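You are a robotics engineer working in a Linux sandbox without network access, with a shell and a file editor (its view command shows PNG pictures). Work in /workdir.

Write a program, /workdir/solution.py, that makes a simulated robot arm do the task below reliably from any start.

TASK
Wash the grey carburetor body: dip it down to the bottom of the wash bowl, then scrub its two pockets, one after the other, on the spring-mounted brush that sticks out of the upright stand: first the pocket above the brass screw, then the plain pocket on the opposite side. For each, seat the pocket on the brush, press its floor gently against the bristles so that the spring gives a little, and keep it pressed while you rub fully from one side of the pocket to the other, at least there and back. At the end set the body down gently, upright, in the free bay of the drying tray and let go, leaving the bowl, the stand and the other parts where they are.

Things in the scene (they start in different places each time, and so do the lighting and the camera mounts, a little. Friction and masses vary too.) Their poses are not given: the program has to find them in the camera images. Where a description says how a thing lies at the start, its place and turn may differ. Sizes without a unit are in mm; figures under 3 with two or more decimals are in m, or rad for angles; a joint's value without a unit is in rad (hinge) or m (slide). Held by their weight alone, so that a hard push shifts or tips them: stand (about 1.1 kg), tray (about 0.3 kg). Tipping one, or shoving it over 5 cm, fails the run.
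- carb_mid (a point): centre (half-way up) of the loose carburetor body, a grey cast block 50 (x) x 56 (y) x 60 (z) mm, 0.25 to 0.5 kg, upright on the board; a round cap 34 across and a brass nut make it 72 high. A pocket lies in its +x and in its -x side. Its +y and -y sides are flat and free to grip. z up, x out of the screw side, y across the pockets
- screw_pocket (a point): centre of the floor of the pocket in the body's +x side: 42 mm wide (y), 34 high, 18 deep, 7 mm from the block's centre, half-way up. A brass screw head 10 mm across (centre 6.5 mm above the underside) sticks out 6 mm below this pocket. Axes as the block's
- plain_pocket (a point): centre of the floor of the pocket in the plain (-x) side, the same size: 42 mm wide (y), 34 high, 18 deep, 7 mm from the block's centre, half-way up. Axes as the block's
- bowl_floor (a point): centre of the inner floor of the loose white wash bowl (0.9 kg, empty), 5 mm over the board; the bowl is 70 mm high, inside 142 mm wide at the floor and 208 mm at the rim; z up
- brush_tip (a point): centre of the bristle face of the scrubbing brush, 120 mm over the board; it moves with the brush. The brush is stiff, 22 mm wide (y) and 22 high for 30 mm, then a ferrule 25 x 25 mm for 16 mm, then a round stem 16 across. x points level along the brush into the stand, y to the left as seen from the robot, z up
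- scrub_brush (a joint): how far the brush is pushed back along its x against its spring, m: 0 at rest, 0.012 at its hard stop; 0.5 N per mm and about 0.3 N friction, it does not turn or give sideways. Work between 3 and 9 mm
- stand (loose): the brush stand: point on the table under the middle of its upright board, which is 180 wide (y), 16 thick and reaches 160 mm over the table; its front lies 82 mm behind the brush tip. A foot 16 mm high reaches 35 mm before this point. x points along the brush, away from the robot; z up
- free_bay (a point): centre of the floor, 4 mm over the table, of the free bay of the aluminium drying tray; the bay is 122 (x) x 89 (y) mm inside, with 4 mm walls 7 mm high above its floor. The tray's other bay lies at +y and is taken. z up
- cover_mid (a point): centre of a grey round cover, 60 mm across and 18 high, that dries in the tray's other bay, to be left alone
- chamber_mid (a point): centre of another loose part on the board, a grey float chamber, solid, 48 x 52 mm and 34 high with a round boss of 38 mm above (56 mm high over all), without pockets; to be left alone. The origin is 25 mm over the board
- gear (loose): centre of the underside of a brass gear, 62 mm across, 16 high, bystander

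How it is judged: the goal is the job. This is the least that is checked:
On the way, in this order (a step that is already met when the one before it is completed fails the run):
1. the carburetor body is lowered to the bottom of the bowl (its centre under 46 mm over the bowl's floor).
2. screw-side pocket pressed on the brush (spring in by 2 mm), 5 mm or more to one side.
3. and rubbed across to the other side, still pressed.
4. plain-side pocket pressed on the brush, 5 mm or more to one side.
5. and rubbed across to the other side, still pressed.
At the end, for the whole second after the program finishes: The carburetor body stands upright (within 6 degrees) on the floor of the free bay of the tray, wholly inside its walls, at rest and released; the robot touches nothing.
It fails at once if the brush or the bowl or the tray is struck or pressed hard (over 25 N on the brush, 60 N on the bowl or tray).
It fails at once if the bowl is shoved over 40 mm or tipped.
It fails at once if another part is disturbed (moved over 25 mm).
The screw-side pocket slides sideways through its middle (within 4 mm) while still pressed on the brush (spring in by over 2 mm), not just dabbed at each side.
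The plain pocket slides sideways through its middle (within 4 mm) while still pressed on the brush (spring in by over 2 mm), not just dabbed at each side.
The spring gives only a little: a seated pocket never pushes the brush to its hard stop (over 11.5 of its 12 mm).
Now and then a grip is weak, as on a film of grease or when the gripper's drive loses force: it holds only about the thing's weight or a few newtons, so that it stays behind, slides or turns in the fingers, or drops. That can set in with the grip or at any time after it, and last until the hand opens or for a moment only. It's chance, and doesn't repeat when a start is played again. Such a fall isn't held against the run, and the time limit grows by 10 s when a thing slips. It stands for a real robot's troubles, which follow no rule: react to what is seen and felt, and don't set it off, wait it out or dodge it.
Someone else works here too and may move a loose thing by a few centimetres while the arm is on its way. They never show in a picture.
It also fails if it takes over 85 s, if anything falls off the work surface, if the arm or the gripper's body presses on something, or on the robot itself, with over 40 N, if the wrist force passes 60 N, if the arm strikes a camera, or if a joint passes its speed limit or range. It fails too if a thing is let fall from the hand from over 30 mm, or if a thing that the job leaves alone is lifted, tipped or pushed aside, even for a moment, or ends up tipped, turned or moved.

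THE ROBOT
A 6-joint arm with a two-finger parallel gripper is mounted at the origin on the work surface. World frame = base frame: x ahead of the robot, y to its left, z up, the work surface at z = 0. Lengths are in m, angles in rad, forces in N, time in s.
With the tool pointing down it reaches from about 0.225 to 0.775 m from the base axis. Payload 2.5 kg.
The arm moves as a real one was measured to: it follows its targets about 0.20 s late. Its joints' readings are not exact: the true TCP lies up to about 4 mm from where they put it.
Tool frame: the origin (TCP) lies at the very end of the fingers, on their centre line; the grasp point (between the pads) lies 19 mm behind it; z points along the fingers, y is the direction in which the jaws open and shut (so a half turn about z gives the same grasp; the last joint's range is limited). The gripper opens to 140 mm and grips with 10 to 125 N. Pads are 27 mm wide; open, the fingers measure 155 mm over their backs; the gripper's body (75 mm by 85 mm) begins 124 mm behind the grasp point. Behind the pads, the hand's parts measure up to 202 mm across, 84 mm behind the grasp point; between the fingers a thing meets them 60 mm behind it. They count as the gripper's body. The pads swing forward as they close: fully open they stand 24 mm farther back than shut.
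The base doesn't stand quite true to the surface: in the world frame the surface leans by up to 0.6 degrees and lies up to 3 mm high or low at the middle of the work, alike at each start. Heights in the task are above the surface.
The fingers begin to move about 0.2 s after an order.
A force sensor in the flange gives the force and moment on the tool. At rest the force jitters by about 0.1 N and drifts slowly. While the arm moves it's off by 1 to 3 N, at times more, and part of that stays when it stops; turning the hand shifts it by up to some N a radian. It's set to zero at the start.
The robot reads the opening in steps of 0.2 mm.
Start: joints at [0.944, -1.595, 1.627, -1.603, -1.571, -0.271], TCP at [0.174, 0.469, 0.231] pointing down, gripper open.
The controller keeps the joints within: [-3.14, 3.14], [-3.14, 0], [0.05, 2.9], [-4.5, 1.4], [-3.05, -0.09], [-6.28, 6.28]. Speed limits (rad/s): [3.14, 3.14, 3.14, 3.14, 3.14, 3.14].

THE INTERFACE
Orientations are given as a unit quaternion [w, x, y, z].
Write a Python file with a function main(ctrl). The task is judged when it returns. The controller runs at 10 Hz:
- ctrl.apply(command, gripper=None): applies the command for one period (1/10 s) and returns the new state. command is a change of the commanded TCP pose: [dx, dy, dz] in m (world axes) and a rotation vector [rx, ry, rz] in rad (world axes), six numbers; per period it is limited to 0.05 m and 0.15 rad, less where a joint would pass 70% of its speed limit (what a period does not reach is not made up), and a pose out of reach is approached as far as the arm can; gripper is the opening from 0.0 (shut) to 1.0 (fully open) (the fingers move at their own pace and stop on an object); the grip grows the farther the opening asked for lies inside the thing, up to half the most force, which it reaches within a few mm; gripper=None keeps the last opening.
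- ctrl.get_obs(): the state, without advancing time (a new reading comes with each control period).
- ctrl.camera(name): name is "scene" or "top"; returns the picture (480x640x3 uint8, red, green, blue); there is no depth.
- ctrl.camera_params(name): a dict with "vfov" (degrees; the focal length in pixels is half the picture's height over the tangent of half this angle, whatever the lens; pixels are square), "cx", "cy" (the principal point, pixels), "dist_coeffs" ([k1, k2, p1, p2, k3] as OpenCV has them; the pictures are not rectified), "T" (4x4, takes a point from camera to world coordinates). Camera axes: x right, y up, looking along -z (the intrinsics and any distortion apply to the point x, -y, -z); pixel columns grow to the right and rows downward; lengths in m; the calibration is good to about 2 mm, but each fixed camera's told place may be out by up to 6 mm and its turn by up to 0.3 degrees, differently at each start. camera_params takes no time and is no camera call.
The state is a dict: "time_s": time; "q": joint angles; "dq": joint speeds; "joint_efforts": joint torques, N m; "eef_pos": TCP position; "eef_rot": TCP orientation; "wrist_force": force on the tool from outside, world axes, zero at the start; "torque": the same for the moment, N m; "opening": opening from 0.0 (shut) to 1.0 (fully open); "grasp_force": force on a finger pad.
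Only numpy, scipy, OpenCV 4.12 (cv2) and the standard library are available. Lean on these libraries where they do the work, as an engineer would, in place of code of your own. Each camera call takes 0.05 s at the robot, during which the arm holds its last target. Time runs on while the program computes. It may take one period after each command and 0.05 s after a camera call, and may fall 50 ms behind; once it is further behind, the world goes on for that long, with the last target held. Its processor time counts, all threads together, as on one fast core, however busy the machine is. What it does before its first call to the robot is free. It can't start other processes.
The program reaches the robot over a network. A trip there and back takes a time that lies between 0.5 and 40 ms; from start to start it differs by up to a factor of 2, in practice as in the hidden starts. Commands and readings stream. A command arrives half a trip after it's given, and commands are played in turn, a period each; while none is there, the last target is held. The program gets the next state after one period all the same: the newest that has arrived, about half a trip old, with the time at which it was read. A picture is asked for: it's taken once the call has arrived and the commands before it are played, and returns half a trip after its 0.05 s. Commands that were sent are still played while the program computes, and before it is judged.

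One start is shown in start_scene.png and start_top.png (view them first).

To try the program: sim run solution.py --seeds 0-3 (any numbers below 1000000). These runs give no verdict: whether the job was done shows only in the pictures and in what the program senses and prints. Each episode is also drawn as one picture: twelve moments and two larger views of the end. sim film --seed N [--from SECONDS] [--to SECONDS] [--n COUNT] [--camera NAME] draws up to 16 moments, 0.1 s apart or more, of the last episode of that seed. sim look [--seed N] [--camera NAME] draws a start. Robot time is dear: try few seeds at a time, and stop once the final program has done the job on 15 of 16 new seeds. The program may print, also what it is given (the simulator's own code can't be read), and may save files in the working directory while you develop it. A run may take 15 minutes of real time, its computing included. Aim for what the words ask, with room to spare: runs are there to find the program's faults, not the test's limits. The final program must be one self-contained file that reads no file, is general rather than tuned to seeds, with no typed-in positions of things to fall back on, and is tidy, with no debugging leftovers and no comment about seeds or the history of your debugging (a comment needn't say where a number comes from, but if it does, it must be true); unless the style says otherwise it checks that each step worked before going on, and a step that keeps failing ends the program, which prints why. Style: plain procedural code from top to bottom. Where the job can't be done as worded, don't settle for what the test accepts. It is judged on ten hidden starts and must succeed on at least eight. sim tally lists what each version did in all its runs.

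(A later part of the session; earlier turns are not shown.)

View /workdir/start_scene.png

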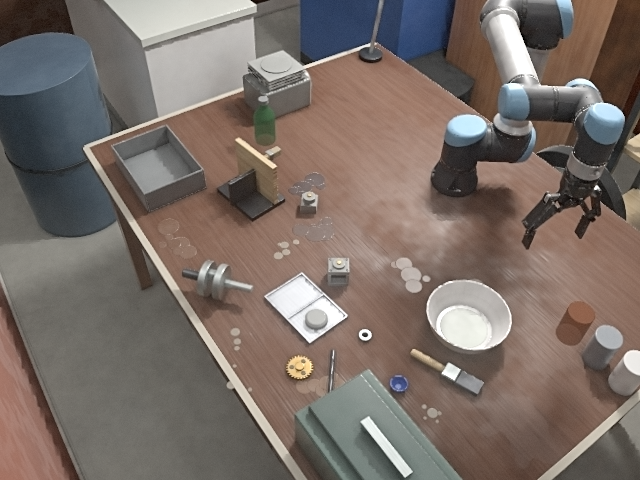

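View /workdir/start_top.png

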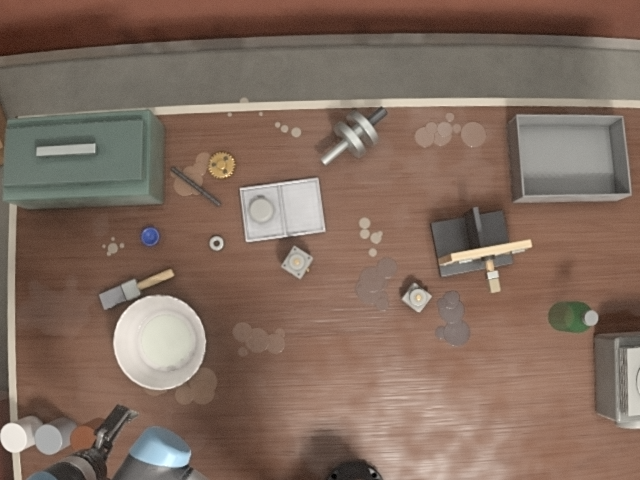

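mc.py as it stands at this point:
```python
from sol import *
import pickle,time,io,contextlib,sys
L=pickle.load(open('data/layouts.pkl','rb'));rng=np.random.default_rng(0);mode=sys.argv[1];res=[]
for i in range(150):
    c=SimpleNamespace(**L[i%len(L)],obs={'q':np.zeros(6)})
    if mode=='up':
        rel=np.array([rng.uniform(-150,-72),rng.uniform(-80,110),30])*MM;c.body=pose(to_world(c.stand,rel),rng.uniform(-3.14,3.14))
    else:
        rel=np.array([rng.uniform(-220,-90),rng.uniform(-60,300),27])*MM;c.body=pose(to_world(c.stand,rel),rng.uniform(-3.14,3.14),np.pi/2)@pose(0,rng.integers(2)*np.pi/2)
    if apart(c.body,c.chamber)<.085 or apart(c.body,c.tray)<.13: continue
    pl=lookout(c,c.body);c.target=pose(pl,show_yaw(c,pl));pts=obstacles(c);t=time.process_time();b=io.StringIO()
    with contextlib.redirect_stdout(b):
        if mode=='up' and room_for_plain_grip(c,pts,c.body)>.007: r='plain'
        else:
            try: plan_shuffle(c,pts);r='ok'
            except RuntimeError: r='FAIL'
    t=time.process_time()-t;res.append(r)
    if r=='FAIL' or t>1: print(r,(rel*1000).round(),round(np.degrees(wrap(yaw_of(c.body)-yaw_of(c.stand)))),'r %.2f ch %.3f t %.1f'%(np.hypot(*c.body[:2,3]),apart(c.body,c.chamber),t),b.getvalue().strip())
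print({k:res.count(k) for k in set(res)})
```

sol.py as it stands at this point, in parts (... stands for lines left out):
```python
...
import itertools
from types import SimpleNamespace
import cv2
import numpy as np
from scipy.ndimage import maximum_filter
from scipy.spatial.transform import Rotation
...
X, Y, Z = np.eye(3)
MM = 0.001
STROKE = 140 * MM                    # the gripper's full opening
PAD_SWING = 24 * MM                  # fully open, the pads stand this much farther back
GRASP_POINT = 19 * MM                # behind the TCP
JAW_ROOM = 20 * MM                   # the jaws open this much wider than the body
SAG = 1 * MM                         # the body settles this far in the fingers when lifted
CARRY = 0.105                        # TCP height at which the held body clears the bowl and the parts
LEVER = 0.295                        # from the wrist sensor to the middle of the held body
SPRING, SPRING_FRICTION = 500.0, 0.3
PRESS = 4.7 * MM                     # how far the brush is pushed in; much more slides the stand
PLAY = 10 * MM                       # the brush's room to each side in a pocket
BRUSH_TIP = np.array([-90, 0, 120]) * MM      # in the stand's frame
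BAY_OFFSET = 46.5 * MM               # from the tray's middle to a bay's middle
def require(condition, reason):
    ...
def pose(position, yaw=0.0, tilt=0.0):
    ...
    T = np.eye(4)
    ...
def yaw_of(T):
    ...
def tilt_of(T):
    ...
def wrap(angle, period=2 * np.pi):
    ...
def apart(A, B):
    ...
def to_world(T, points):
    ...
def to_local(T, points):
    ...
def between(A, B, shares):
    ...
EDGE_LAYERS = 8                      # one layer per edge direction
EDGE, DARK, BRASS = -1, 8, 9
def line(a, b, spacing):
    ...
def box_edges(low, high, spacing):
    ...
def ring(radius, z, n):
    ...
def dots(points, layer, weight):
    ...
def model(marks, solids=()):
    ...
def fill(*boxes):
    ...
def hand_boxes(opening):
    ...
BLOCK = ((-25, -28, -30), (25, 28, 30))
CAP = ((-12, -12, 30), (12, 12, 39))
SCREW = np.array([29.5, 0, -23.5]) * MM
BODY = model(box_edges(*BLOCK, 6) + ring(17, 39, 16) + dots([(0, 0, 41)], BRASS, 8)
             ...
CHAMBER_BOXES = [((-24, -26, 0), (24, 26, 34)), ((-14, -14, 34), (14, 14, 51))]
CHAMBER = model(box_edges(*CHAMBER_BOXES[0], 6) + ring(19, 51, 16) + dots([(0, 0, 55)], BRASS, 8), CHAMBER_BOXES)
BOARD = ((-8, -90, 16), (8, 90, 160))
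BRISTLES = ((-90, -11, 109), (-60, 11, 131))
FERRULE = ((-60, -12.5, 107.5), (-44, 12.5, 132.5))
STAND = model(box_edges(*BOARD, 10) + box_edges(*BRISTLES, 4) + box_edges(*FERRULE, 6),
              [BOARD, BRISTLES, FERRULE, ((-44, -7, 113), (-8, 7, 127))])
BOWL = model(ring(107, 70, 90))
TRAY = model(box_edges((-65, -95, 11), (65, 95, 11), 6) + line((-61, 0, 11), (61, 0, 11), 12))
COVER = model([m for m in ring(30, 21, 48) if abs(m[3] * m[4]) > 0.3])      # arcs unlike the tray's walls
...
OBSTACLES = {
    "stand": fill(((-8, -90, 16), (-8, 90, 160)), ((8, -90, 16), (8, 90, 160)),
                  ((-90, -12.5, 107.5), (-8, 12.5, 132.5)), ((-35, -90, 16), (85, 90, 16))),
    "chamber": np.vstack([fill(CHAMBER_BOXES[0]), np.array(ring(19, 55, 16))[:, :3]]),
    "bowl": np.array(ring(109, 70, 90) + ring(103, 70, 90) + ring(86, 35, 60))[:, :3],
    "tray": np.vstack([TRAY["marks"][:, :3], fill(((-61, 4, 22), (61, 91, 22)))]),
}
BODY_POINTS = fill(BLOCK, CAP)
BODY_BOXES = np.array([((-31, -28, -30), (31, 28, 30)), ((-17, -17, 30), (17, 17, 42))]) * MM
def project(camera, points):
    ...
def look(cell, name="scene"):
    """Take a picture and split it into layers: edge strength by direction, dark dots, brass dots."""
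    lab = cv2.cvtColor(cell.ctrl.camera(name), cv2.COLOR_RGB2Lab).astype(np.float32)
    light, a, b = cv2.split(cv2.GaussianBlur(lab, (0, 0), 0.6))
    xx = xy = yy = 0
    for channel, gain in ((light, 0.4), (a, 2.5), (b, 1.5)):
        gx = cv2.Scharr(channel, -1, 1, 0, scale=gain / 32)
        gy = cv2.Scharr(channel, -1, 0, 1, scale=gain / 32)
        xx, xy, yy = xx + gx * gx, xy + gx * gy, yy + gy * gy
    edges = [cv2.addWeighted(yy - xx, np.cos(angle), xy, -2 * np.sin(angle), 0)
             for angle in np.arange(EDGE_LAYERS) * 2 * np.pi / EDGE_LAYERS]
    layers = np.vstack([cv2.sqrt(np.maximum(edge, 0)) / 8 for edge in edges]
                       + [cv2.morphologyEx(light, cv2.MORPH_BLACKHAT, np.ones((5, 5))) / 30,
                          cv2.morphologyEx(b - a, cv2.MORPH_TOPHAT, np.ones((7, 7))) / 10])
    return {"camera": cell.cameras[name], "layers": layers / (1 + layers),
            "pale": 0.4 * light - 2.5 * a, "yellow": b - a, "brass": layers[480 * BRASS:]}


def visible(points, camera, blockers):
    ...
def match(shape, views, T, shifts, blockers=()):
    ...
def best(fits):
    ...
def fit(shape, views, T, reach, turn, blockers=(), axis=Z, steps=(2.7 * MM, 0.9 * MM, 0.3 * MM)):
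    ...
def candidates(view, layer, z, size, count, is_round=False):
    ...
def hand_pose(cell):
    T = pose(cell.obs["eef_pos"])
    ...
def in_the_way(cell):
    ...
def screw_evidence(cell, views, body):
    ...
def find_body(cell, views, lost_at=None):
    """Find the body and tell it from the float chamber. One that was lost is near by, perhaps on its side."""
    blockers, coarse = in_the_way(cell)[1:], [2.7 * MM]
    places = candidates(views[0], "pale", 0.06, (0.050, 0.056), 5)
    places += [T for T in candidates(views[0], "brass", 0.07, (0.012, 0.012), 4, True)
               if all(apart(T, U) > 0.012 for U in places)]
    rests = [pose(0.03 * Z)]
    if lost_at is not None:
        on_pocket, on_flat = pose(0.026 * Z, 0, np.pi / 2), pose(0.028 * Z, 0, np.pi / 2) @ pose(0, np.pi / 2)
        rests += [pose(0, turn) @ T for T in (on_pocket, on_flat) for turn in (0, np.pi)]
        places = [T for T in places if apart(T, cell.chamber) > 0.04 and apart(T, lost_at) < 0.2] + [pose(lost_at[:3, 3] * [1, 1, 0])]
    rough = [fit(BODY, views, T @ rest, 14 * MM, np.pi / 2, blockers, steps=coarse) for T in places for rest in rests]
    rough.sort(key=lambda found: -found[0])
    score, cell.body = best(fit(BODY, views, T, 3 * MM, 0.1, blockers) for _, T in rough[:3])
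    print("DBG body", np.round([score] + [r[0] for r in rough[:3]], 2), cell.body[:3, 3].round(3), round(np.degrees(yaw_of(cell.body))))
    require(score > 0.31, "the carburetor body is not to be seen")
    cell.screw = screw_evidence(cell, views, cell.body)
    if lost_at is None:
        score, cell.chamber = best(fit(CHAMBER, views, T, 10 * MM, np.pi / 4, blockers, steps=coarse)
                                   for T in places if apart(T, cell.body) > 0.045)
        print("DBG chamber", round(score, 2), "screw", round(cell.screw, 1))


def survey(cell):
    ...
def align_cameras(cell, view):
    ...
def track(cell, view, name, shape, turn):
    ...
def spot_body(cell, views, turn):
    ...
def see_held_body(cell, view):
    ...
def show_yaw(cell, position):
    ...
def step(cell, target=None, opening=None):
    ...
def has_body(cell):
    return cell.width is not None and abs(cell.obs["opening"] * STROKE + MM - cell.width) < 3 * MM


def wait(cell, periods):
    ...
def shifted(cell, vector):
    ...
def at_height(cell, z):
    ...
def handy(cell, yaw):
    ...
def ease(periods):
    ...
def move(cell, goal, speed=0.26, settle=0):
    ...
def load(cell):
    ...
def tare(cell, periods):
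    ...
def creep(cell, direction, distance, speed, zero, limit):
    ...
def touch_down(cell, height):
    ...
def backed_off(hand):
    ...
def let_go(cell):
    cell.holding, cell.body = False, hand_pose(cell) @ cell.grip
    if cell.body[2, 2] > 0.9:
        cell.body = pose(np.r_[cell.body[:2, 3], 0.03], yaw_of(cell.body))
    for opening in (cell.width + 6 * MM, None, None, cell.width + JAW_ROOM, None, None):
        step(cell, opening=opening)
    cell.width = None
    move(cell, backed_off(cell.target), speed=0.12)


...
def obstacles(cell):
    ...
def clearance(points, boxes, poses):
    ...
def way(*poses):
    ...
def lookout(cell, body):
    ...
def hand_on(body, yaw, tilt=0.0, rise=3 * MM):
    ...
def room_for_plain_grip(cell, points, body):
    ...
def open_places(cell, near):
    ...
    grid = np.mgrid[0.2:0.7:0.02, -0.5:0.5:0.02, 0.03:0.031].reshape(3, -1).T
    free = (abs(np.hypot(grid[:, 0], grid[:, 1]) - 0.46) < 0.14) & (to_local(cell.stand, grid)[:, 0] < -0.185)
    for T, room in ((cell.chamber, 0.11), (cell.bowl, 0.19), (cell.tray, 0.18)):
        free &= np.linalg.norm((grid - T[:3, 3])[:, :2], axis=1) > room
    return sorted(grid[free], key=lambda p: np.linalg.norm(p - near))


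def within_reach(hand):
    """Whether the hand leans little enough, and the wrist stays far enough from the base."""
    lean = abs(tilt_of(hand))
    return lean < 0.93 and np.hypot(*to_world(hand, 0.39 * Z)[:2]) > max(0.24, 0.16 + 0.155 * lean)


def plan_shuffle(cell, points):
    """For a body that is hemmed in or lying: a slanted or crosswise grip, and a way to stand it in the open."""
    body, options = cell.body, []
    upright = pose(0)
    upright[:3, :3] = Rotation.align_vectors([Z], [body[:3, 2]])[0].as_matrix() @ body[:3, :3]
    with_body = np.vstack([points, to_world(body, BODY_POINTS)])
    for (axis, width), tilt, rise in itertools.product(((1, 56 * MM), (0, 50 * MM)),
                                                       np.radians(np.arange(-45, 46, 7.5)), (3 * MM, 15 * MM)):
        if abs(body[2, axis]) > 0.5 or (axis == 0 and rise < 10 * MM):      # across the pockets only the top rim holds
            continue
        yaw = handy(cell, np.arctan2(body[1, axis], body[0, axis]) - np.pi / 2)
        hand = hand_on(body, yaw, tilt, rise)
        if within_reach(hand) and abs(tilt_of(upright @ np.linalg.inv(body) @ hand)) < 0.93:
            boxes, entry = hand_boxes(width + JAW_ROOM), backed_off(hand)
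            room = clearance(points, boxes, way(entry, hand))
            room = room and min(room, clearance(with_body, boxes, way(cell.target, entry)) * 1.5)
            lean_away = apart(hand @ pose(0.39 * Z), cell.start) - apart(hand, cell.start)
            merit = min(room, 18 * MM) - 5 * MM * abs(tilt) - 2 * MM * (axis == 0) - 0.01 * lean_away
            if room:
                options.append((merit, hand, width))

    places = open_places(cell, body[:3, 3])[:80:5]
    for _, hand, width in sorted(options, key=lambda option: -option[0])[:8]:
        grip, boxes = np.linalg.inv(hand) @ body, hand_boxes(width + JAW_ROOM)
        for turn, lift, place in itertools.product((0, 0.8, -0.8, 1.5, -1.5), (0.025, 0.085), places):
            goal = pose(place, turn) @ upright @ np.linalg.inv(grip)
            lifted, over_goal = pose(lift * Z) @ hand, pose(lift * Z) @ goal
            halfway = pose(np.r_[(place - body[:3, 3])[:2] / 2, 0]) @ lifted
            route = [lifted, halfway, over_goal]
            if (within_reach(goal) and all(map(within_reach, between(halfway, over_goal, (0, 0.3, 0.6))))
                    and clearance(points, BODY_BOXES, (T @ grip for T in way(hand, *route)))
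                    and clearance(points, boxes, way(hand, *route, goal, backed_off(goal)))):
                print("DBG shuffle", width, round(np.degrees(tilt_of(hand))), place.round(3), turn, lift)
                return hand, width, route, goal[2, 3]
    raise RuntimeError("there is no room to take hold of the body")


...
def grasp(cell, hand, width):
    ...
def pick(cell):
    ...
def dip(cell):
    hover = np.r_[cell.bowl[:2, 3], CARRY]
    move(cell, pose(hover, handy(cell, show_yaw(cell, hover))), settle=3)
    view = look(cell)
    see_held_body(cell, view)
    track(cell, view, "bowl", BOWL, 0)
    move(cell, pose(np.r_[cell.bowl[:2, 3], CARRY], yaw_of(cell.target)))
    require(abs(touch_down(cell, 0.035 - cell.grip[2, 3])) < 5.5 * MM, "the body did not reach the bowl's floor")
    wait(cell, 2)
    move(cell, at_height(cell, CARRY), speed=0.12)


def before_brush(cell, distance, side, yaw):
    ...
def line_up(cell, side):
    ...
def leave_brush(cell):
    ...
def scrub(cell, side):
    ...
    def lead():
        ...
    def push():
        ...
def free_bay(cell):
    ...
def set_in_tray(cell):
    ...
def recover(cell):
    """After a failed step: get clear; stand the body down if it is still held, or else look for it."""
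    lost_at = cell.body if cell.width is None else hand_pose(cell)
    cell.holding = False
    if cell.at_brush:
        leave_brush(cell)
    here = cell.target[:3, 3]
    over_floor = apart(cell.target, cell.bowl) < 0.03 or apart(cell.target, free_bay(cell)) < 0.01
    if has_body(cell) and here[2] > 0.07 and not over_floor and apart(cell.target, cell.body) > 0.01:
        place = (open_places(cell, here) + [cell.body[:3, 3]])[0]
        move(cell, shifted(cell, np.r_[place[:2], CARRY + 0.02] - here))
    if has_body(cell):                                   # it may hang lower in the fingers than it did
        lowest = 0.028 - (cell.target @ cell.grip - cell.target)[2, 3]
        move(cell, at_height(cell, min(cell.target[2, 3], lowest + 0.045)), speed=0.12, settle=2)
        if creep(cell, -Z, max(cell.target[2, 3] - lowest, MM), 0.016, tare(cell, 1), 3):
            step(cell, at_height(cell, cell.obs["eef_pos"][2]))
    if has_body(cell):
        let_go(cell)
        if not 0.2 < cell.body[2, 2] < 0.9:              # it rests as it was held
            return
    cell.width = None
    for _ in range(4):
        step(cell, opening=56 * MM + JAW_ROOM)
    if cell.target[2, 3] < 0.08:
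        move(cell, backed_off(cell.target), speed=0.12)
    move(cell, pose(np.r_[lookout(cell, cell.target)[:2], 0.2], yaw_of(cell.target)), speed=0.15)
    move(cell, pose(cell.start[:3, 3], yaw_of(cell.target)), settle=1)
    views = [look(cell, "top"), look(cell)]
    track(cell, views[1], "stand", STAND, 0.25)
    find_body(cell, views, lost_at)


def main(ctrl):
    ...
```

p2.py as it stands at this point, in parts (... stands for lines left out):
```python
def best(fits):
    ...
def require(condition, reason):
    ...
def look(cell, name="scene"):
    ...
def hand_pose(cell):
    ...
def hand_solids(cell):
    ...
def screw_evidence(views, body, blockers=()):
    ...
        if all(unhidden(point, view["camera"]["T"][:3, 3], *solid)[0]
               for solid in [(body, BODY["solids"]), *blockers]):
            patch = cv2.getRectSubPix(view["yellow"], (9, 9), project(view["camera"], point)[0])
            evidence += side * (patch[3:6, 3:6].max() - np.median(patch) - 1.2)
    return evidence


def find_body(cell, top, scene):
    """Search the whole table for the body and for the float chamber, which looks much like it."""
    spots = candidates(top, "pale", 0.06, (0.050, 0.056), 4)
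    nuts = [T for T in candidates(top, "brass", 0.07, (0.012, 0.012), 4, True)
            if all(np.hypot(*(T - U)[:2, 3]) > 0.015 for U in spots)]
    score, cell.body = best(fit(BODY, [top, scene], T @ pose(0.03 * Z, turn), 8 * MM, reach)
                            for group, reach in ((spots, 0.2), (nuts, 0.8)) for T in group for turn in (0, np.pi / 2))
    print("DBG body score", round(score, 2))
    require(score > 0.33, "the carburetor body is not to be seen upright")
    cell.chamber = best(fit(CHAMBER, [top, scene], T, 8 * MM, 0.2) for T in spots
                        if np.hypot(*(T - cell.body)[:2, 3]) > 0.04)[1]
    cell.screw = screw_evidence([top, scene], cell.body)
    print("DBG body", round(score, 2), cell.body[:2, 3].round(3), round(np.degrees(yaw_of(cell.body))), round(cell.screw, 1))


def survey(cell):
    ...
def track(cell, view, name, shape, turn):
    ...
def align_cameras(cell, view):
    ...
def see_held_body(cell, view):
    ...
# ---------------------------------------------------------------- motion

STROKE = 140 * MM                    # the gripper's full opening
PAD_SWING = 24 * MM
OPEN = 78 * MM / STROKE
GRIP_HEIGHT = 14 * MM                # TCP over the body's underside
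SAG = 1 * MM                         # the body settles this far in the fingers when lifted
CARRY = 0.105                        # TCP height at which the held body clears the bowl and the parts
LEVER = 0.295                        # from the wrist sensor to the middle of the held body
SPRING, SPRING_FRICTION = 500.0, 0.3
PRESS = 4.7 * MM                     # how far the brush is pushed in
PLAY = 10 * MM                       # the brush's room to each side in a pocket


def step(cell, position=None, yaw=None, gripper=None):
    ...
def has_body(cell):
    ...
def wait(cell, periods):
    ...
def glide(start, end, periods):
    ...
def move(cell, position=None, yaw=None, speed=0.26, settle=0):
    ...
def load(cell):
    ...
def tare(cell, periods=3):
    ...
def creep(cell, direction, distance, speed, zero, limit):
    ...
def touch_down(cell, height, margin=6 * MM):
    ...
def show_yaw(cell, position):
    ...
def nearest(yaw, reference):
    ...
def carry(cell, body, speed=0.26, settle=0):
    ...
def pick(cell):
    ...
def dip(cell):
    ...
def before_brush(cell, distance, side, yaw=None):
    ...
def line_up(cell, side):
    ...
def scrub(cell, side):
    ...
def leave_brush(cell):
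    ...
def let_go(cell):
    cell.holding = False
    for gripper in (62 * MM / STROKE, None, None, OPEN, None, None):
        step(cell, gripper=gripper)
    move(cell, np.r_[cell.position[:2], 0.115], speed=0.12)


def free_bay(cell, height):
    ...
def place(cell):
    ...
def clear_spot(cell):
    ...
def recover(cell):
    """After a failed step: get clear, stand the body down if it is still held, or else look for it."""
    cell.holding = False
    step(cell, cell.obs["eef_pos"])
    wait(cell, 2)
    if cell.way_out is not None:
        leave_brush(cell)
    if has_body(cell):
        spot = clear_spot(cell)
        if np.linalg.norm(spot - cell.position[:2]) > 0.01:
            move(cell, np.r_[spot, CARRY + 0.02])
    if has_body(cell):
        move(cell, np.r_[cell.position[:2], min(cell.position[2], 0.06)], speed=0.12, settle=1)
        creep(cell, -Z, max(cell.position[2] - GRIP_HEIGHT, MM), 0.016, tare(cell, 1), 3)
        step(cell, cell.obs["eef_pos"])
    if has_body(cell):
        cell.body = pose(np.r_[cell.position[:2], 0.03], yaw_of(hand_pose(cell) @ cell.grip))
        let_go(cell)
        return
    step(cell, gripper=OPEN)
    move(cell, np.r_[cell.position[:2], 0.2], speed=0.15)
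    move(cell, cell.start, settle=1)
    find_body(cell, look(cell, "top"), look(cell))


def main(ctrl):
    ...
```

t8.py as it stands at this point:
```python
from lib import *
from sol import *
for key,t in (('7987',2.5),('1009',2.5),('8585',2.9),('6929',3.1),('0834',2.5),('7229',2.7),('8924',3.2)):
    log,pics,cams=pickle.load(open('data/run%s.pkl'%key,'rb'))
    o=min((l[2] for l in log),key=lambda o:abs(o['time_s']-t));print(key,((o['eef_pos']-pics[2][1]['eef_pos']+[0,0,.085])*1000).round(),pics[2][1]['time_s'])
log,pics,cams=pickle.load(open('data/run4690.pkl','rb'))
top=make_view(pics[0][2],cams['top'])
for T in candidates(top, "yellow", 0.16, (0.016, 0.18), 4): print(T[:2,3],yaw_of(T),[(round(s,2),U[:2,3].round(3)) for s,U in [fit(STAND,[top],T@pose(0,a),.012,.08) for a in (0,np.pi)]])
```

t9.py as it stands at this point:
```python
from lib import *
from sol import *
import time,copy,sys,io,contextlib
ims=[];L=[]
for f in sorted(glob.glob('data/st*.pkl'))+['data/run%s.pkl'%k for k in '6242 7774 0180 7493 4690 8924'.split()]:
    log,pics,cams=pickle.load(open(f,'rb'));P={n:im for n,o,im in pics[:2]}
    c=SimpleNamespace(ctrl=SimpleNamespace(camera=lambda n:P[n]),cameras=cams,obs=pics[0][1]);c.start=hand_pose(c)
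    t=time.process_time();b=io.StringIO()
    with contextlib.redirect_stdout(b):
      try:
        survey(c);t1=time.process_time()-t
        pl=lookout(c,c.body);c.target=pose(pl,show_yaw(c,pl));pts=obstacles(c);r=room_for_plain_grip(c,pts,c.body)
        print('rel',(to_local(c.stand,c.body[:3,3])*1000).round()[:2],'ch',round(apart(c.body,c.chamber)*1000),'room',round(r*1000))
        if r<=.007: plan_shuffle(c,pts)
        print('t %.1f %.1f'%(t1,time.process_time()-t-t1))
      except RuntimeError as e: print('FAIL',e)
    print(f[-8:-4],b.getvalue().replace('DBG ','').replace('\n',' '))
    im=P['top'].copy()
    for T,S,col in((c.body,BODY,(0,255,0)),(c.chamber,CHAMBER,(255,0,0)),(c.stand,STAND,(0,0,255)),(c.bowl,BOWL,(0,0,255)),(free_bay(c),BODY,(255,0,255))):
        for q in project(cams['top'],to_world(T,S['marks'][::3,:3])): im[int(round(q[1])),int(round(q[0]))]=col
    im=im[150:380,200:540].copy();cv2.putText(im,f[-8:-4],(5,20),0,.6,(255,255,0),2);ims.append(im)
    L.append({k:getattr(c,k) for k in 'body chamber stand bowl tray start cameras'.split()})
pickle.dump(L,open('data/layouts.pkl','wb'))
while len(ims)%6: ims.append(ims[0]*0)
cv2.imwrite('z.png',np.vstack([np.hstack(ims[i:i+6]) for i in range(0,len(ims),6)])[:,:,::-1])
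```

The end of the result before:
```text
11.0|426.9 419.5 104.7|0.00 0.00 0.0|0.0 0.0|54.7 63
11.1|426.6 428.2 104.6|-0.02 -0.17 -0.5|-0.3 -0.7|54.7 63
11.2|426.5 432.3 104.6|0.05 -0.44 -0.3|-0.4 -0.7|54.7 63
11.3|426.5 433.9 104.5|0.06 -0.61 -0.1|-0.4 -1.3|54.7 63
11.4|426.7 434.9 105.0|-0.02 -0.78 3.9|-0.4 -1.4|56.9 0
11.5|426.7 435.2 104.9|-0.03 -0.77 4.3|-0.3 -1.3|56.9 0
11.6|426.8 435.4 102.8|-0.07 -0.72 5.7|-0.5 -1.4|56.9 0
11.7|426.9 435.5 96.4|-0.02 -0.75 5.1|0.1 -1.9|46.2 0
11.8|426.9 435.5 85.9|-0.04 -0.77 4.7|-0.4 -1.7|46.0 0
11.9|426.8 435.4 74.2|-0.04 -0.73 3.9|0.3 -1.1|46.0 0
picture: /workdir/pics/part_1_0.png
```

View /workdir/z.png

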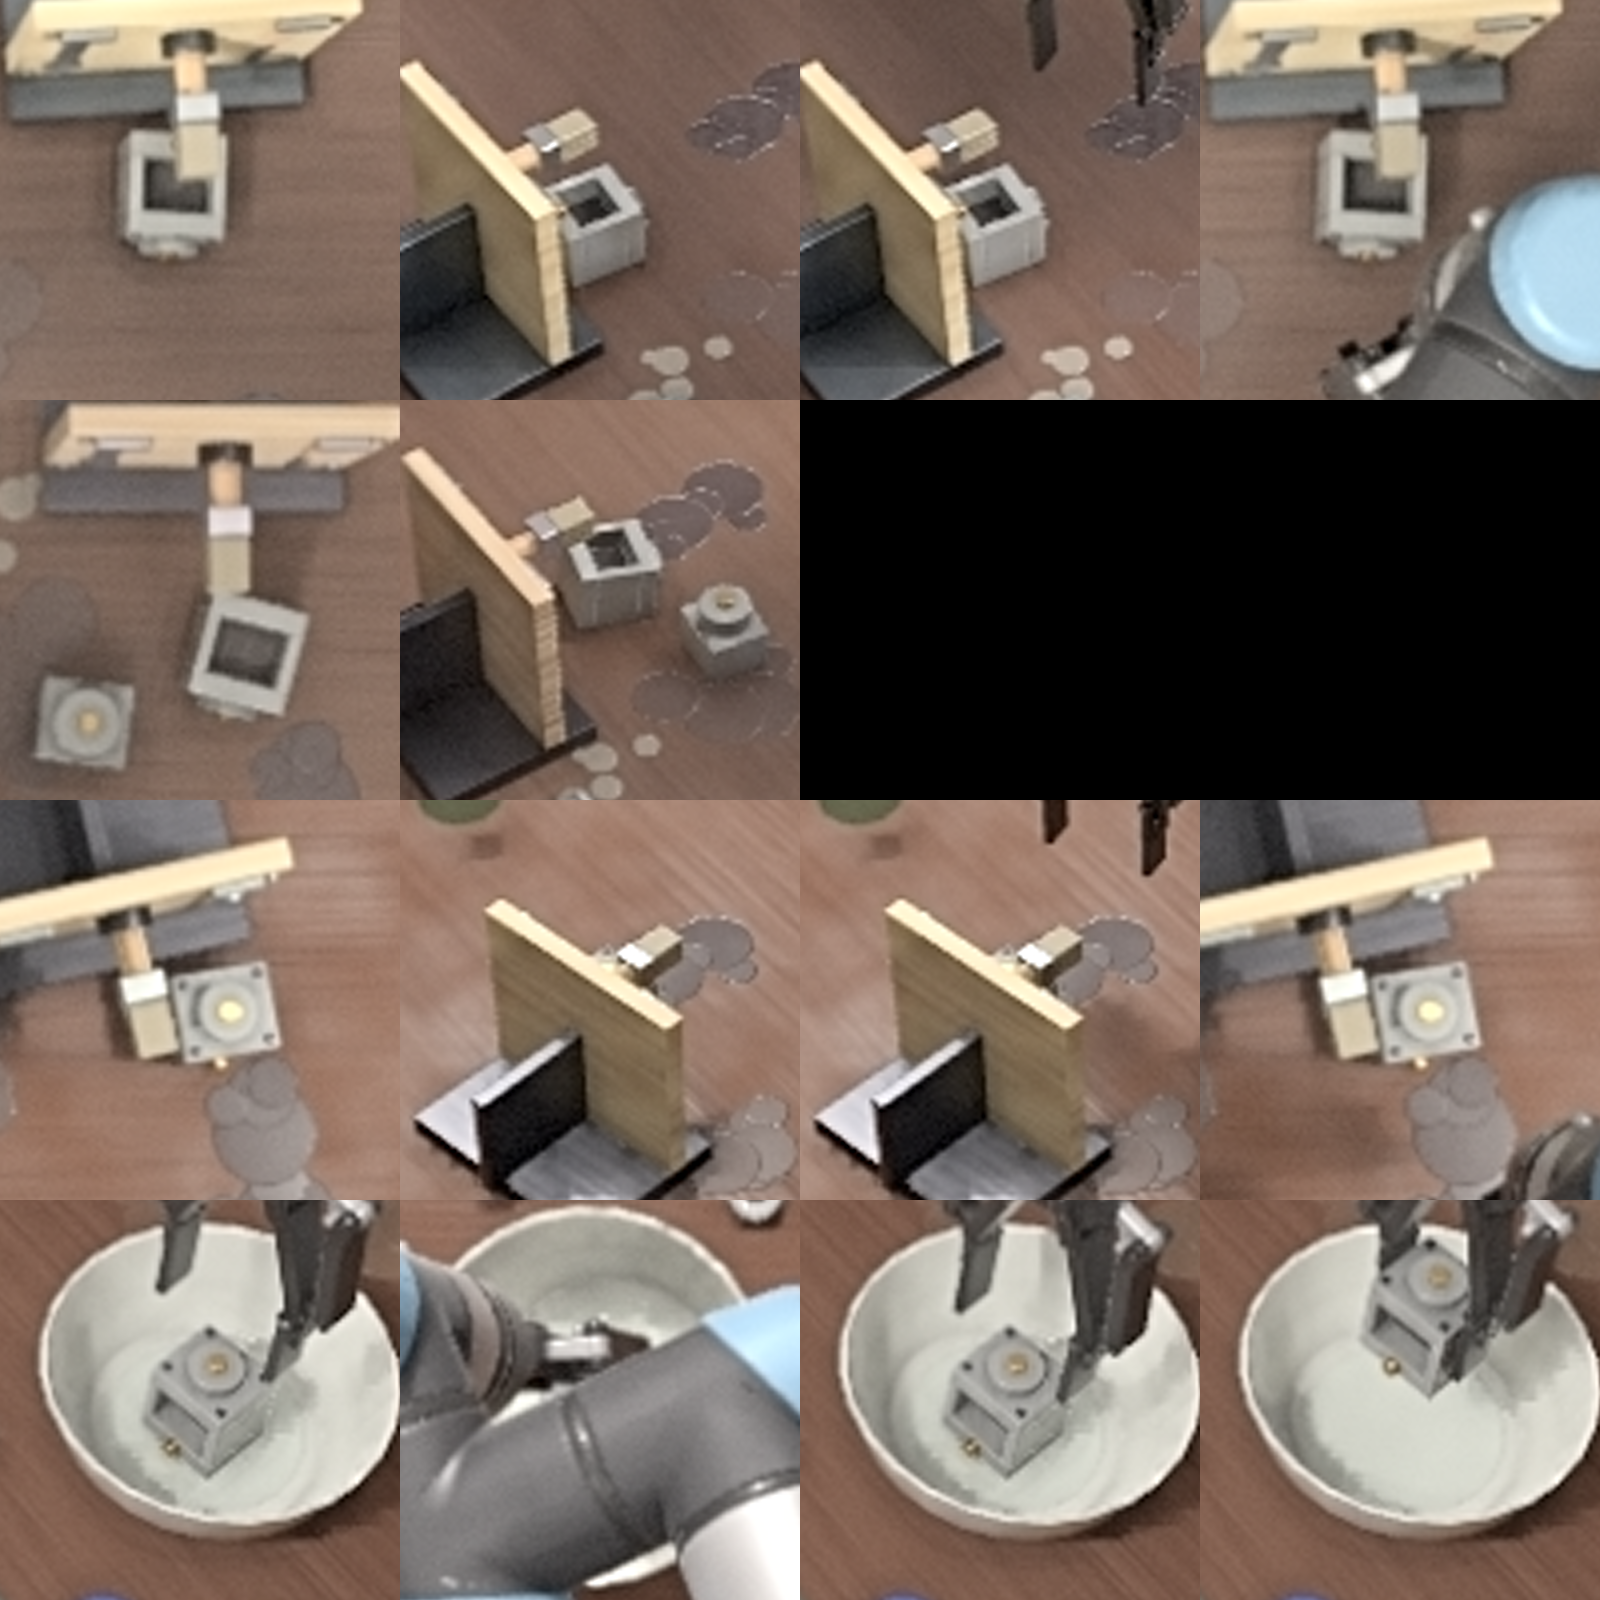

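```bash
cd /workdir; cat > t10.py <<'E'
from sol import *
import sol,pickle
np.set_printoptions(precision=3,suppress=True)
for key,B in(('7493',pose((.494,-.213,.03),np.radians(8))),('6600',None)):
    log,pics,cams=pickle.load(open('data/run%s.pkl'%key,'rb'));P={n:im for n,o,im in pics[:2]}
    c=SimpleNamespace(ctrl=SimpleNamespace(camera=lambda n:P[n]),cameras=cams,obs=pics[0][1]);c.start=hand_pose(c);survey(c)
    c.body=pose((.593,-.183,.026),-.05,-np.pi/2) if B is None else pose((0,.0072,0))@B
    print(to_local(c.stand,c.body[:3,3]),yaw_of(c.stand))
    pl=lookout(c,c.body);c.target=pose(pl,show_yaw(c,pl));pts=obstacles(c);wb=np.vstack([pts,to_world(c.body,BODY_POINTS)])
    for t in (-45,-37.5,-30):
        h=hand_on(c.body,yaw_of(c.body),np.radians(t),.015);b=hand_boxes(.076);e=backed_off(h)
        print(t,within_reach(h),clearance(pts,b,way(e,h)),clearance(pts,b,way(c.target,e)),clearance(wb,b,way(c.target,e)),[round(clearance(pts,BODY_BOXES,[pose(z*Z)@c.body]),4) for z in(.008,.016,.025)])
    print(np.array(open_places(c,c.body[:3,3])[:80:5])[:,:2].tolist())
E
python3 t10.py
```

```text
DBG survey [0.64 0.59 0.48 0.31 0.12] [ 7.5 16.5]
DBG body [0.41 0.39 0.31 0.26] [ 0.475 -0.207  0.03 ] 8
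DBG chamber 0.44 screw -7.4
[-0.074 -0.049  0.03 ] 0.19374660407757896
-45 True 0.011774150431984598 0.03 0.03 [np.float64(0.0072), np.float64(0.0072), np.float64(0.0116)]
-37.5 True 0.0 0.02262155660294725 0.02262155660294725 [np.float64(0.0072), np.float64(0.0072), np.float64(0.0116)]
-30 True 0.0 0.007259445965855532 0.007259445965855532 [np.float64(0.0072), np.float64(0.0072), np.float64(0.0116)]
[[0.38, -0.2], [0.36, -0.21999999999999997], [0.36, -0.26], [0.34, -0.2], [0.34, -0.15999999999999998], [0.34, -0.14], [0.32, -0.18], [0.32, -0.15999999999999998], [0.34, -0.09999999999999998], [0.32, -0.12], [0.32, -0.3], [0.32, -0.09999999999999998], [0.32, -0.32], [0.28, -0.21999999999999997], [0.28, -0.24], [0.28, -0.26]]
DBG survey [0.61 0.55 0.46 0.27 0.1 ] [ 9.6 -3.9]
DBG body [0.39 0.38 0.25 0.25] [ 0.517 -0.129  0.03 ] 130
DBG chamber 0.38 screw -1.7
[-0.082  0.002  0.026] 0.03912980838407703
-45 True 0.03 0.03 0.03 [np.float64(0.0153), np.float64(0.0153), np.float64(0.0159)]
-37.5 True 0.03 0.03 0.03 [np.float64(0.0153), np.float64(0.0153), np.float64(0.0159)]
-30 True 0.023848122099046572 0.03 0.03 [np.float64(0.0153), np.float64(0.0153), np.float64(0.0159)]
[[0.48000000000000004, -0.18], [0.48000000000000004, -0.24], [0.48000000000000004, -0.26], [0.46, -0.12], [0.44, -0.15999999999999998], [0.44, -0.24], [0.42000000000000004, -0.2], [0.48000000000000004, -0.32], [0.42000000000000004, -0.26], [0.48000000000000004, -0.33999999999999997], [0.42000000000000004, -0.28], [0.4, -0.26], [0.38, -0.2], [0.4, -0.08000000000000002], [0.38, -0.12], [0.42000000000000004, -0.33999999999999997]]
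```

```bash
cd /workdir; python3 - <<'E'
exec(open('ed.py').read())
between('def within_reach','def plan_shuffle','''def within_reach(hand):
    """Whether the hand leans little enough, and the wrist stays far enough from the shoulder."""
    lean = abs(tilt_of(hand))
    least = max(0.22, 0.17 + 0.155 * lean - 0.6 * hand[2, 3])
    return lean < 0.93 and np.hypot(*to_world(hand, 0.39 * Z)[:2]) > least


''')
between('    places = open_places(cell, body[:3, 3])[:80','    raise RuntimeError("there is no room','''    places = open_places(cell, body[:3, 3])[:70:7]
    for _, hand, width in sorted(options, key=lambda option: -option[0])[:6]:
        grip, boxes = np.linalg.inv(hand) @ body, hand_boxes(width + JAW_ROOM)
        lifted = pose(0.025 * Z) @ hand
        for turn, (first, second), place in itertools.product((0, -0.8, 0.8, -1.6, 1.6), LIFTS, places):
            goal = pose(place, turn) @ upright @ np.linalg.inv(grip)
            if not within_reach(goal):
                continue
            out = pose(np.r_[(place - body[:3, 3])[:2] * 0.6, second]) @ hand
            route = [pose(first * Z) @ hand, out, pose(second * Z) @ goal]
            if (all(map(within_reach, between(*route[1:], (0, 0.3, 0.6))))
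                    and clearance(points, boxes, way(goal, backed_off(goal)))
                    and clearance(points, BODY_BOXES, (T @ grip for T in way(lifted, *route, goal)))
                    and clearance(points, boxes, way(hand, *route, goal))):
                print("DBG shuffle", width, round(np.degrees(tilt_of(hand))), place.round(3), turn, first, second)
                return hand, width, route, goal[2, 3]
''')
rep('''CARRY = 0.105 ''','''LIFTS = [(0.025, 0.025), (0.025, 0.06), (0.085, 0.085)]      # heights, first and later, for moving a hemmed-in body
CARRY = 0.105 ''')
rep('''(0, -0.8, 0.8, -1.6, 1.6), LIFTS''','''(0, -0.8, 0.8, -1.6, 1.6), lifts''')
rep('''LIFTS = [(0.025, 0.025), (0.025, 0.06), (0.085, 0.085)]      # heights, first and later, for moving a hemmed-in body
''','')
rep('''    places = open_places(cell, body[:3, 3])[:70:7]
''','''    places = open_places(cell, body[:3, 3])[:70:7]
    lifts = [(0.025, 0.025), (0.025, 0.06), (0.085, 0.085)]      # at the start, and once on the way
''')
# floors
rep('''def find_body(''','''def floor_under(cell, T):
    """The height of what a body at this place rests on: the bowl's floor, the tray's or the board."""
    in_tray = np.all(abs(to_local(cell.tray, T[:3, 3])[:2]) < [0.065, 0.095])
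    return 5 * MM if apart(T, cell.bowl) < 0.07 else 4 * MM if in_tray else 0.0


def find_body(''')
between('    places = candidates(views[0], "pale"','    rough.sort','''    places = candidates(views[0], "pale", 0.06, (0.050, 0.056), 5)
    places += [T for T in candidates(views[0], "brass", 0.07, (0.012, 0.012), 4, True)
               if all(apart(T, U) > 0.012 for U in places)]
    rests, reach = [pose(0.03 * Z)], 14 * MM
    if lost_at is not None:
        on_pocket, on_flat = pose(0.026 * Z, 0, np.pi / 2), pose(0.028 * Z, 0, np.pi / 2) @ pose(0, np.pi / 2)
        rests += [pose(0, turn) @ T for T in (on_pocket, on_flat) for turn in (0, np.pi)]
        places += candidates(views[0], "filled", 0.05, (0.056, 0.062), 8)
        places = [T for T in places if apart(T, cell.chamber) > 0.05 and apart(T, lost_at) < 0.2]
        places = [T for i, T in enumerate(places) if all(apart(T, U) > 0.02 for U in places[:i])]
        places, reach = places + [pose(lost_at[:3, 3] * [1, 1, 0])], 30 * MM
    rough = [fit(BODY, views, pose(floor_under(cell, T) * Z) @ T @ rest, reach, np.pi / 2, blockers, steps=coarse)
             for T in places for rest in rests]
''')
rep('''    return {"camera": cell.cameras[name], "layers": layers / (1 + layers),
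            "pale": 0.4 * light - 2.5 * a, "yellow": b - a, "brass": layers[480 * BRASS:]}''','''    pale = 0.4 * light - 2.5 * a                         # grey and white things against the red-brown board
    return {"camera": cell.cameras[name], "layers": layers / (1 + layers), "yellow": b - a,
            "brass": layers[480 * BRASS:], "pale": pale,
            "filled": cv2.morphologyEx(pale, cv2.MORPH_CLOSE, np.ones((15, 15)))}''')
rep('''pose(np.r_[cell.body[:2, 3], 0.03], yaw_of(cell.body))''','''pose(np.r_[cell.body[:2, 3], 0.03 + floor_under(cell, cell.body)], yaw_of(cell.body))''')
rep('require(abs(touch_down(cell, 0.035 - cell.grip[2, 3])) < 5.5 * MM','require(touch_down(cell, 0.035 - cell.grip[2, 3]) < 5.5 * MM')
rep('''    return cell.width is not None and abs(cell.obs["opening"] * STROKE + MM - cell.width) < 3 * MM''','''    return (cell.width is not None and cell.obs["grasp_force"] > 1
            and abs(cell.obs["opening"] * STROKE + MM - cell.width) < 3 * MM)''')
rep('''    cell.holding = False
    if cell.at_brush:''','''    cell.holding = False
    wait(cell, 2)
    if cell.at_brush:''')
between("    if has_body(cell):                                   # it may","    if has_body(cell):\n        let_go",'''    if has_body(cell):                                   # it may hang lower in the fingers than it did
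        move(cell, at_height(cell, min(cell.target[2, 3], 0.07)), speed=0.12, settle=2)
        zero, landed = tare(cell, 1), False
        while has_body(cell) and not landed and (cell.target @ cell.grip)[2, 3] > 0.027:
            step(cell, shifted(cell, -1.8 * MM * Z))
            landed = (load(cell) - zero)[2] > 3
        step(cell, at_height(cell, cell.obs["eef_pos"][2]))
''')
save()
E
cat >> t10.py <<'E'
    plan_shuffle(c,pts)
for key,t,lost in(('3771',41,(.53,-.18,.1)),('6600',28,(.58,-.19,.1)),('7493',5,(.495,-.21,.1))):
    log,pics,cams=pickle.load(open('data/run%s.pkl'%key,'rb'));P={n:im for n,o,im in pics[:2]}
    c=SimpleNamespace(ctrl=SimpleNamespace(camera=lambda n:P[n]),cameras=cams,obs=pics[0][1]);c.start=hand_pose(c);survey(c)
    P={n:im for n,o,im in [p for p in pics if p[1]['time_s']>t][:2]}
    import time;t=time.process_time();find_body(c,[look(c,'top'),look(c)],pose(lost));print(time.process_time()-t,c.body[:3,2])
    pl=lookout(c,c.body);c.target=pose(pl,show_yaw(c,pl))
    try:plan_shuffle(c,obstacles(c))
    except RuntimeError as e:print(e)
E
python3 t10.py | grep -v -e '^-' -e '^\[' -e survey -e chamber; python3 mc.py up; python3 mc.py lie | tail -1
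```

```text
DBG body [0.41 0.39 0.31 0.26] [ 0.475 -0.207  0.03 ] 8
ok [-83. -74.  30.] 80 r 0.60 ch 0.153 t 1.0 DBG shuffle 0.056 -7 [ 0.44 -0.34  0.03] 0 0.025 0.025
FAIL [-74.  32.  30.] -78 r 0.61 ch 0.169 t 0.6 
ok [-76. -42.  30.] -7 r 0.61 ch 0.144 t 3.0 DBG shuffle 0.05 -38 [ 0.44 -0.32  0.03] 0 0.025 0.025
{'ok': 83, 'FAIL': 1, 'plain': 34}
{'FAIL': 43, 'ok': 62}
Traceback (most recent call last):
  File "/workdir/t10.py", line 14, in <module>
    plan_shuffle(c,pts)
    ~~~~~~~~~~~~^^^^^^^
  File "/workdir/sol.py", line 606, in plan_shuffle
    raise RuntimeError("there is no room to take hold of the body")
RuntimeError: there is no room to take hold of the body
```

```bash
cd /workdir; python3 - <<'E' | grep -v -e survey -e chamber | head -70
s=open('sol.py').read()
s=s.replace('''            if (all(map(within_reach, between(*route''','''            if second==.06: print(width,round(np.degrees(tilt_of(hand))),turn,place[:2],[within_reach(T) for T in between(*route[1:], (0, 0.3, 0.6))],'%.3f %.3f %.3f'%(clearance(points, boxes, way(goal, backed_off(goal))),clearance(points, BODY_BOXES, (T @ grip for T in way(lifted, *route, goal))),clearance(points, boxes, way(hand, *route, goal))))
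            if (all(map(within_reach, between(*route''').replace("    places = open_places(cell, body[:3, 3])[:70","    print('OPT',[(round(m,4),round(np.degrees(tilt_of(h))),w) for m,h,w in options])\n    places = open_places(cell, body[:3, 3])[:70")
exec(s);exec(open('t10.py').read().replace('from sol import *',''))
E
```

```text
DBG body [0.41 0.39 0.31 0.26] [ 0.475 -0.207  0.03 ] 8
[-0.074 -0.049  0.03 ] 0.19374660407757896
-45 True 0.011774150431984598 0.03 0.03 [np.float64(0.0072), np.float64(0.0072), np.float64(0.0116)]
-37.5 True 0.0 0.02262155660294725 0.02262155660294725 [np.float64(0.0072), np.float64(0.0072), np.float64(0.0116)]
-30 True 0.0 0.007259445965855532 0.007259445965855532 [np.float64(0.0072), np.float64(0.0072), np.float64(0.0116)]
[[0.38, -0.2], [0.36, -0.21999999999999997], [0.36, -0.26], [0.34, -0.2], [0.34, -0.15999999999999998], [0.34, -0.14], [0.32, -0.18], [0.32, -0.15999999999999998], [0.34, -0.09999999999999998], [0.32, -0.12], [0.32, -0.3], [0.32, -0.09999999999999998], [0.32, -0.32], [0.28, -0.21999999999999997], [0.28, -0.24], [0.28, -0.26]]
OPT [(np.float64(0.0144), -45, 0.056), (np.float64(0.0082), -45, 0.056), (np.float64(0.0084), -38, 0.056)]
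0.056 -45 0 [ 0.36 -0.28] [np.True_, np.True_, np.True_] 0.030 0.012 0.000
0.056 -45 0 [ 0.38 -0.32] [np.True_, np.True_, np.True_] 0.030 0.012 0.000
0.056 -45 0 [ 0.36 -0.34] [np.True_, np.True_, np.True_] 0.030 0.012 0.000
0.056 -45 0 [ 0.34 -0.34] [np.True_, np.True_, np.True_] 0.030 0.012 0.000
0.056 -45 0.8 [ 0.38 -0.2 ] [np.True_, np.True_, np.True_] 0.030 0.000 0.000
0.056 -45 0.8 [ 0.36 -0.18] [np.True_, np.True_, np.True_] 0.030 0.000 0.000
0.056 -45 0.8 [ 0.36 -0.28] [np.True_, np.True_, np.True_] 0.030 0.012 0.000
0.056 -45 0.8 [ 0.38 -0.32] [np.True_, np.True_, np.True_] 0.030 0.012 0.000
0.056 -45 0.8 [ 0.32 -0.2 ] [np.True_, np.True_, np.True_] 0.030 0.006 0.000
0.056 -45 0.8 [ 0.32 -0.16] [np.True_, np.True_, np.True_] 0.030 0.005 0.000
0.056 -45 0.8 [ 0.36 -0.34] [np.True_, np.True_, np.True_] 0.030 0.012 0.000
0.056 -45 0.8 [ 0.3  -0.24] [np.True_, np.True_, np.True_] 0.030 0.012 0.000
0.056 -45 0.8 [ 0.34 -0.34] [np.True_, np.True_, np.True_] 0.030 0.012 0.000
0.056 -45 0.8 [ 0.3  -0.12] [np.False_, np.True_, np.True_] 0.030 0.000 0.000
0.056 -45 -1.6 [ 0.38 -0.2 ] [np.True_, np.False_, np.False_] 0.023 0.000 0.000
0.056 -45 -1.6 [ 0.36 -0.18] [np.True_, np.False_, np.False_] 0.030 0.000 0.000
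0.056 -45 -1.6 [ 0.36 -0.28] [np.True_, np.False_, np.False_] 0.030 0.012 0.000
0.056 -45 -1.6 [ 0.38 -0.32] [np.True_, np.True_, np.False_] 0.030 0.012 0.000
0.056 -45 -1.6 [ 0.32 -0.2 ] [np.True_, np.False_, np.False_] 0.030 0.006 0.000
0.056 -45 -1.6 [ 0.32 -0.16] [np.True_, np.False_, np.False_] 0.030 0.005 0.000
0.056 -45 -1.6 [ 0.36 -0.34] [np.True_, np.True_, np.False_] 0.030 0.012 0.000
0.056 -45 -1.6 [ 0.34 -0.34] [np.True_, np.True_, np.False_] 0.030 0.012 0.000
0.056 -45 -1.6 [ 0.3  -0.12] [np.False_, np.False_, np.False_] 0.030 0.000 0.000
0.056 -45 1.6 [ 0.38 -0.2 ] [np.True_, np.True_, np.True_] 0.030 0.000 0.000
0.056 -45 1.6 [ 0.36 -0.18] [np.True_, np.True_, np.True_] 0.030 0.000 0.000
0.056 -45 1.6 [ 0.36 -0.28] [np.True_, np.True_, np.True_] 0.030 0.012 0.000
0.056 -45 1.6 [ 0.38 -0.32] [np.True_, np.True_, np.True_] 0.030 0.012 0.000
0.056 -45 1.6 [ 0.32 -0.2 ] [np.True_, np.True_, np.True_] 0.030 0.006 0.000
0.056 -45 1.6 [ 0.32 -0.16] [np.True_, np.True_, np.True_] 0.030 0.005 0.000
0.056 -45 1.6 [ 0.36 -0.34] [np.True_, np.True_, np.True_] 0.030 0.012 0.000
0.056 -45 1.6 [ 0.3  -0.24] [np.True_, np.True_, np.True_] 0.030 0.012 0.000
0.056 -45 1.6 [ 0.34 -0.34] [np.True_, np.True_, np.True_] 0.030 0.012 0.000
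0.056 -45 1.6 [ 0.3  -0.12] [np.False_, np.True_, np.True_] 0.030 0.000 0.000
0.056 -38 0 [ 0.38 -0.2 ] [np.True_, np.True_, np.True_] 0.030 0.000 0.000
0.056 -38 0 [ 0.36 -0.28] [np.True_, np.True_, np.True_] 0.030 0.012 0.000
0.056 -38 0 [ 0.38 -0.32] [np.True_, np.True_, np.True_] 0.030 0.012 0.000
0.056 -38 0 [ 0.36 -0.34] [np.True_, np.True_, np.True_] 0.030 0.012 0.000
0.056 -38 0 [ 0.3  -0.24] [np.True_, np.True_, np.True_] 0.030 0.012 0.000
0.056 -38 0 [ 0.34 -0.34] [np.True_, np.True_, np.True_] 0.030 0.012 0.000
0.056 -38 -0.8 [ 0.38 -0.32] [np.True_, np.True_, np.True_] 0.030 0.012 0.000
0.056 -38 -0.8 [ 0.36 -0.34] [np.True_, np.True_, np.True_] 0.030 0.012 0.000
0.056 -38 0.8 [ 0.38 -0.2 ] [np.True_, np.True_, np.True_] 0.030 0.000 0.000
0.056 -38 0.8 [ 0.36 -0.18] [np.True_, np.True_, np.True_] 0.030 0.000 0.000
0.056 -38 0.8 [ 0.36 -0.28] [np.True_, np.True_, np.True_] 0.030 0.012 0.000
0.056 -38 0.8 [ 0.38 -0.32] [np.True_, np.True_, np.True_] 0.030 0.012 0.000
0.056 -38 0.8 [ 0.32 -0.2 ] [np.True_, np.True_, np.True_] 0.030 0.006 0.000
0.056 -38 0.8 [ 0.32 -0.16] [np.True_, np.True_, np.True_] 0.030 0.005 0.000
0.056 -38 0.8 [ 0.36 -0.34] [np.True_, np.True_, np.True_] 0.030 0.012 0.000
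0.056 -38 0.8 [ 0.3  -0.24] [np.True_, np.True_, np.True_] 0.030 0.012 0.000
0.056 -38 0.8 [ 0.34 -0.34] [np.True_, np.True_, np.True_] 0.030 0.012 0.000
0.056 -38 0.8 [ 0.3  -0.12] [np.True_, np.True_, np.True_] 0.030 0.000 0.000
0.056 -38 -1.6 [ 0.38 -0.2 ] [np.True_, np.True_, np.True_] 0.023 0.000 0.000
0.056 -38 -1.6 [ 0.36 -0.18] [np.True_, np.False_, np.True_] 0.030 0.000 0.000
0.056 -38 -1.6 [ 0.36 -0.28] [np.True_, np.True_, np.True_] 0.030 0.012 0.000
0.056 -38 -1.6 [ 0.38 -0.32] [np.True_, np.True_, np.True_] 0.030 0.012 0.000
0.056 -38 -1.6 [ 0.32 -0.2 ] [np.True_, np.False_, np.False_] 0.030 0.006 0.000
0.056 -38 -1.6 [ 0.32 -0.16] [np.True_, np.False_, np.False_] 0.030 0.005 0.000
0.056 -38 -1.6 [ 0.36 -0.34] [np.True_, np.True_, np.True_] 0.030 0.012 0.000
0.056 -38 -1.6 [ 0.3  -0.24] [np.True_, np.False_, np.False_] 0.030 0.012 0.000
0.056 -38 -1.6 [ 0.34 -0.34] [np.True_, np.True_, np.True_] 0.030 0.012 0.000
0.056 -38 -1.6 [ 0.3  -0.12] [np.True_, np.False_, np.False_] 0.030 0.000 0.000
0.056 -38 1.6 [ 0.38 -0.2 ] [np.True_, np.True_, np.True_] 0.030 0.000 0.000
0.056 -38 1.6 [ 0.36 -0.18] [np.True_, np.True_, np.True_] 0.030 0.000 0.000
Traceback (most recent call last):
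  File "<stdin>", line 4, in <module>
  File "<string>", line 14, in <module>
  File "<string>", line 608, in plan_shuffle
RuntimeError: there is no room to take hold of the body
```

```bash
cd /workdir; python3 - <<'E'
exec(open('ed.py').read())
rep('''        lifted = pose(0.025 * Z) @ hand
''','''        up = hand[:3, 2] / hand[2, 2]                    # lift back along the fingers, the way they came
''')
rep('route = [pose(first * Z) @ hand, out,','route = [pose(first * up) @ hand, out,')
rep('way(lifted, *route, goal)','way(pose(0.02 * up) @ hand, *route, goal)')
rep('''            out = pose(np.r_[(place - body[:3, 3])[:2] * 0.6, second]) @ hand''','''            out = pose(np.r_[(0.7 * (place - body[:3, 3]) + 0.3 * first * up)[:2], second]) @ hand''')
save()
E
python3 t10.py | grep -v -e '^-' -e '^\[' -e survey -e chamber; python3 mc.py up; python3 mc.py lie | tail -1
```

```text
DBG body [0.41 0.39 0.31 0.26] [ 0.475 -0.207  0.03 ] 8
DBG shuffle 0.056 -45 [ 0.36 -0.28  0.03] 0 0.025 0.025
DBG body [0.39 0.38 0.25 0.25] [ 0.517 -0.129  0.03 ] 130
DBG shuffle 0.056 -38 [ 0.46 -0.24  0.03] -0.8 0.025 0.025
DBG body [0.4  0.39 0.23 0.22] [0.548 0.092 0.03 ] -39
DBG body [0.4  0.39 0.39 0.37] [ 0.512 -0.203  0.026] 165
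3.406304812 [-0.966  0.259  0.   ]
there is no room to take hold of the body
DBG body [0.39 0.38 0.25 0.25] [ 0.517 -0.129  0.03 ] 130
DBG body [0.46 0.44 0.44 0.42] [ 0.592 -0.185  0.026] -6
4.371334160999998 [ 0.994 -0.106  0.   ]
there is no room to take hold of the body
DBG body [0.41 0.39 0.31 0.26] [ 0.475 -0.207  0.03 ] 8
DBG body [0.43 0.41 0.41 0.4 ] [ 0.495 -0.21   0.028] 143
1.9860932879999993 [-0.139  0.99   0.   ]
there is no room to take hold of the body
{'plain': 34, 'ok': 84}
{'FAIL': 45, 'ok': 60}
```

```bash
cd /workdir; python3 - <<'E'
exec(open('ed.py').read())
rep('''def find_body(''','''def support(views, T, blockers, score):
    """A score's lead over chance, times the marks behind it: hiding marks should not make a pose look better."""
    points = to_world(T, BODY["marks"][:, :3])
    seen = sum(visible(points, view["camera"], [(T, BODY["solids"]), *blockers]) for view in views)
    return (score - 0.22) * seen @ BODY["marks"][:, 7]


def find_body(''')
rep('''    score, cell.body = best(fit(BODY, views, T, 3 * MM, 0.1, blockers) for _, T in rough[:3])
''','''    fine = [fit(BODY, views, T, 4 * MM, 0.1, blockers) for _, T in rough[:3 * len(rests)]]
    score, cell.body = max(fine, key=lambda found: support(views, found[1], blockers, found[0]))
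''')
save()
E
cat > t11.py <<'E'
from sol import *
import sol,pickle,glob,io,contextlib,time
np.set_printoptions(precision=2,suppress=True)
def go(f,t=None,lost=None):
    log,pics,cams=pickle.load(open(f,'rb'));P={n:im for n,o,im in pics[:2]}
    c=SimpleNamespace(ctrl=SimpleNamespace(camera=lambda n:P[n]),cameras=cams,obs=pics[0][1]);c.start=hand_pose(c)
    with contextlib.redirect_stdout(io.StringIO()):
        survey(c);B=c.body
        if t: P={n:im for n,o,im in [p for p in pics if p[1]['time_s']>t][:2]}
        t0=time.process_time();find_body(c,[look(c,'top'),look(c)],pose(lost) if t else pose((.01,.02,0))@B)
    if t or c.body[2,2]<.9 or apart(B,c.body)>.004: print(f,c.body[:3,3],'z',c.body[:3,2],'x',c.body[:3,0],round(time.process_time()-t0,1))
go('data/run3771.pkl',41,(.53,-.18,.1));go('data/run6600.pkl',28,(.58,-.19,.1));go('data/run7493.pkl',5,(.495,-.21,.1));go('data/run4690.pkl',18,(.37,-.26,.1))
for f in sorted(glob.glob('data/st*.pkl'))[::2]+['data/run%s.pkl'%k for k in '6242 7774 0180 8924'.split()]: go(f)
E
python3 t11.py
```

```text
data/run3771.pkl [ 0.51 -0.2   0.03] z [-0.97  0.26  0.  ] x [-0.  0. -1.] 3.4
data/run6600.pkl [ 0.59 -0.18  0.03] z [-0.99  0.11  0.  ] x [-0.  0. -1.] 3.5
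data/run7493.pkl [ 0.49 -0.21  0.03] z [0. 0. 1.] x [0.99 0.16 0.  ] 1.7
data/run4690.pkl [ 0.35 -0.29  0.03] z [-0.51 -0.86  0.  ] x [-0. -0. -1.] 3.6
```

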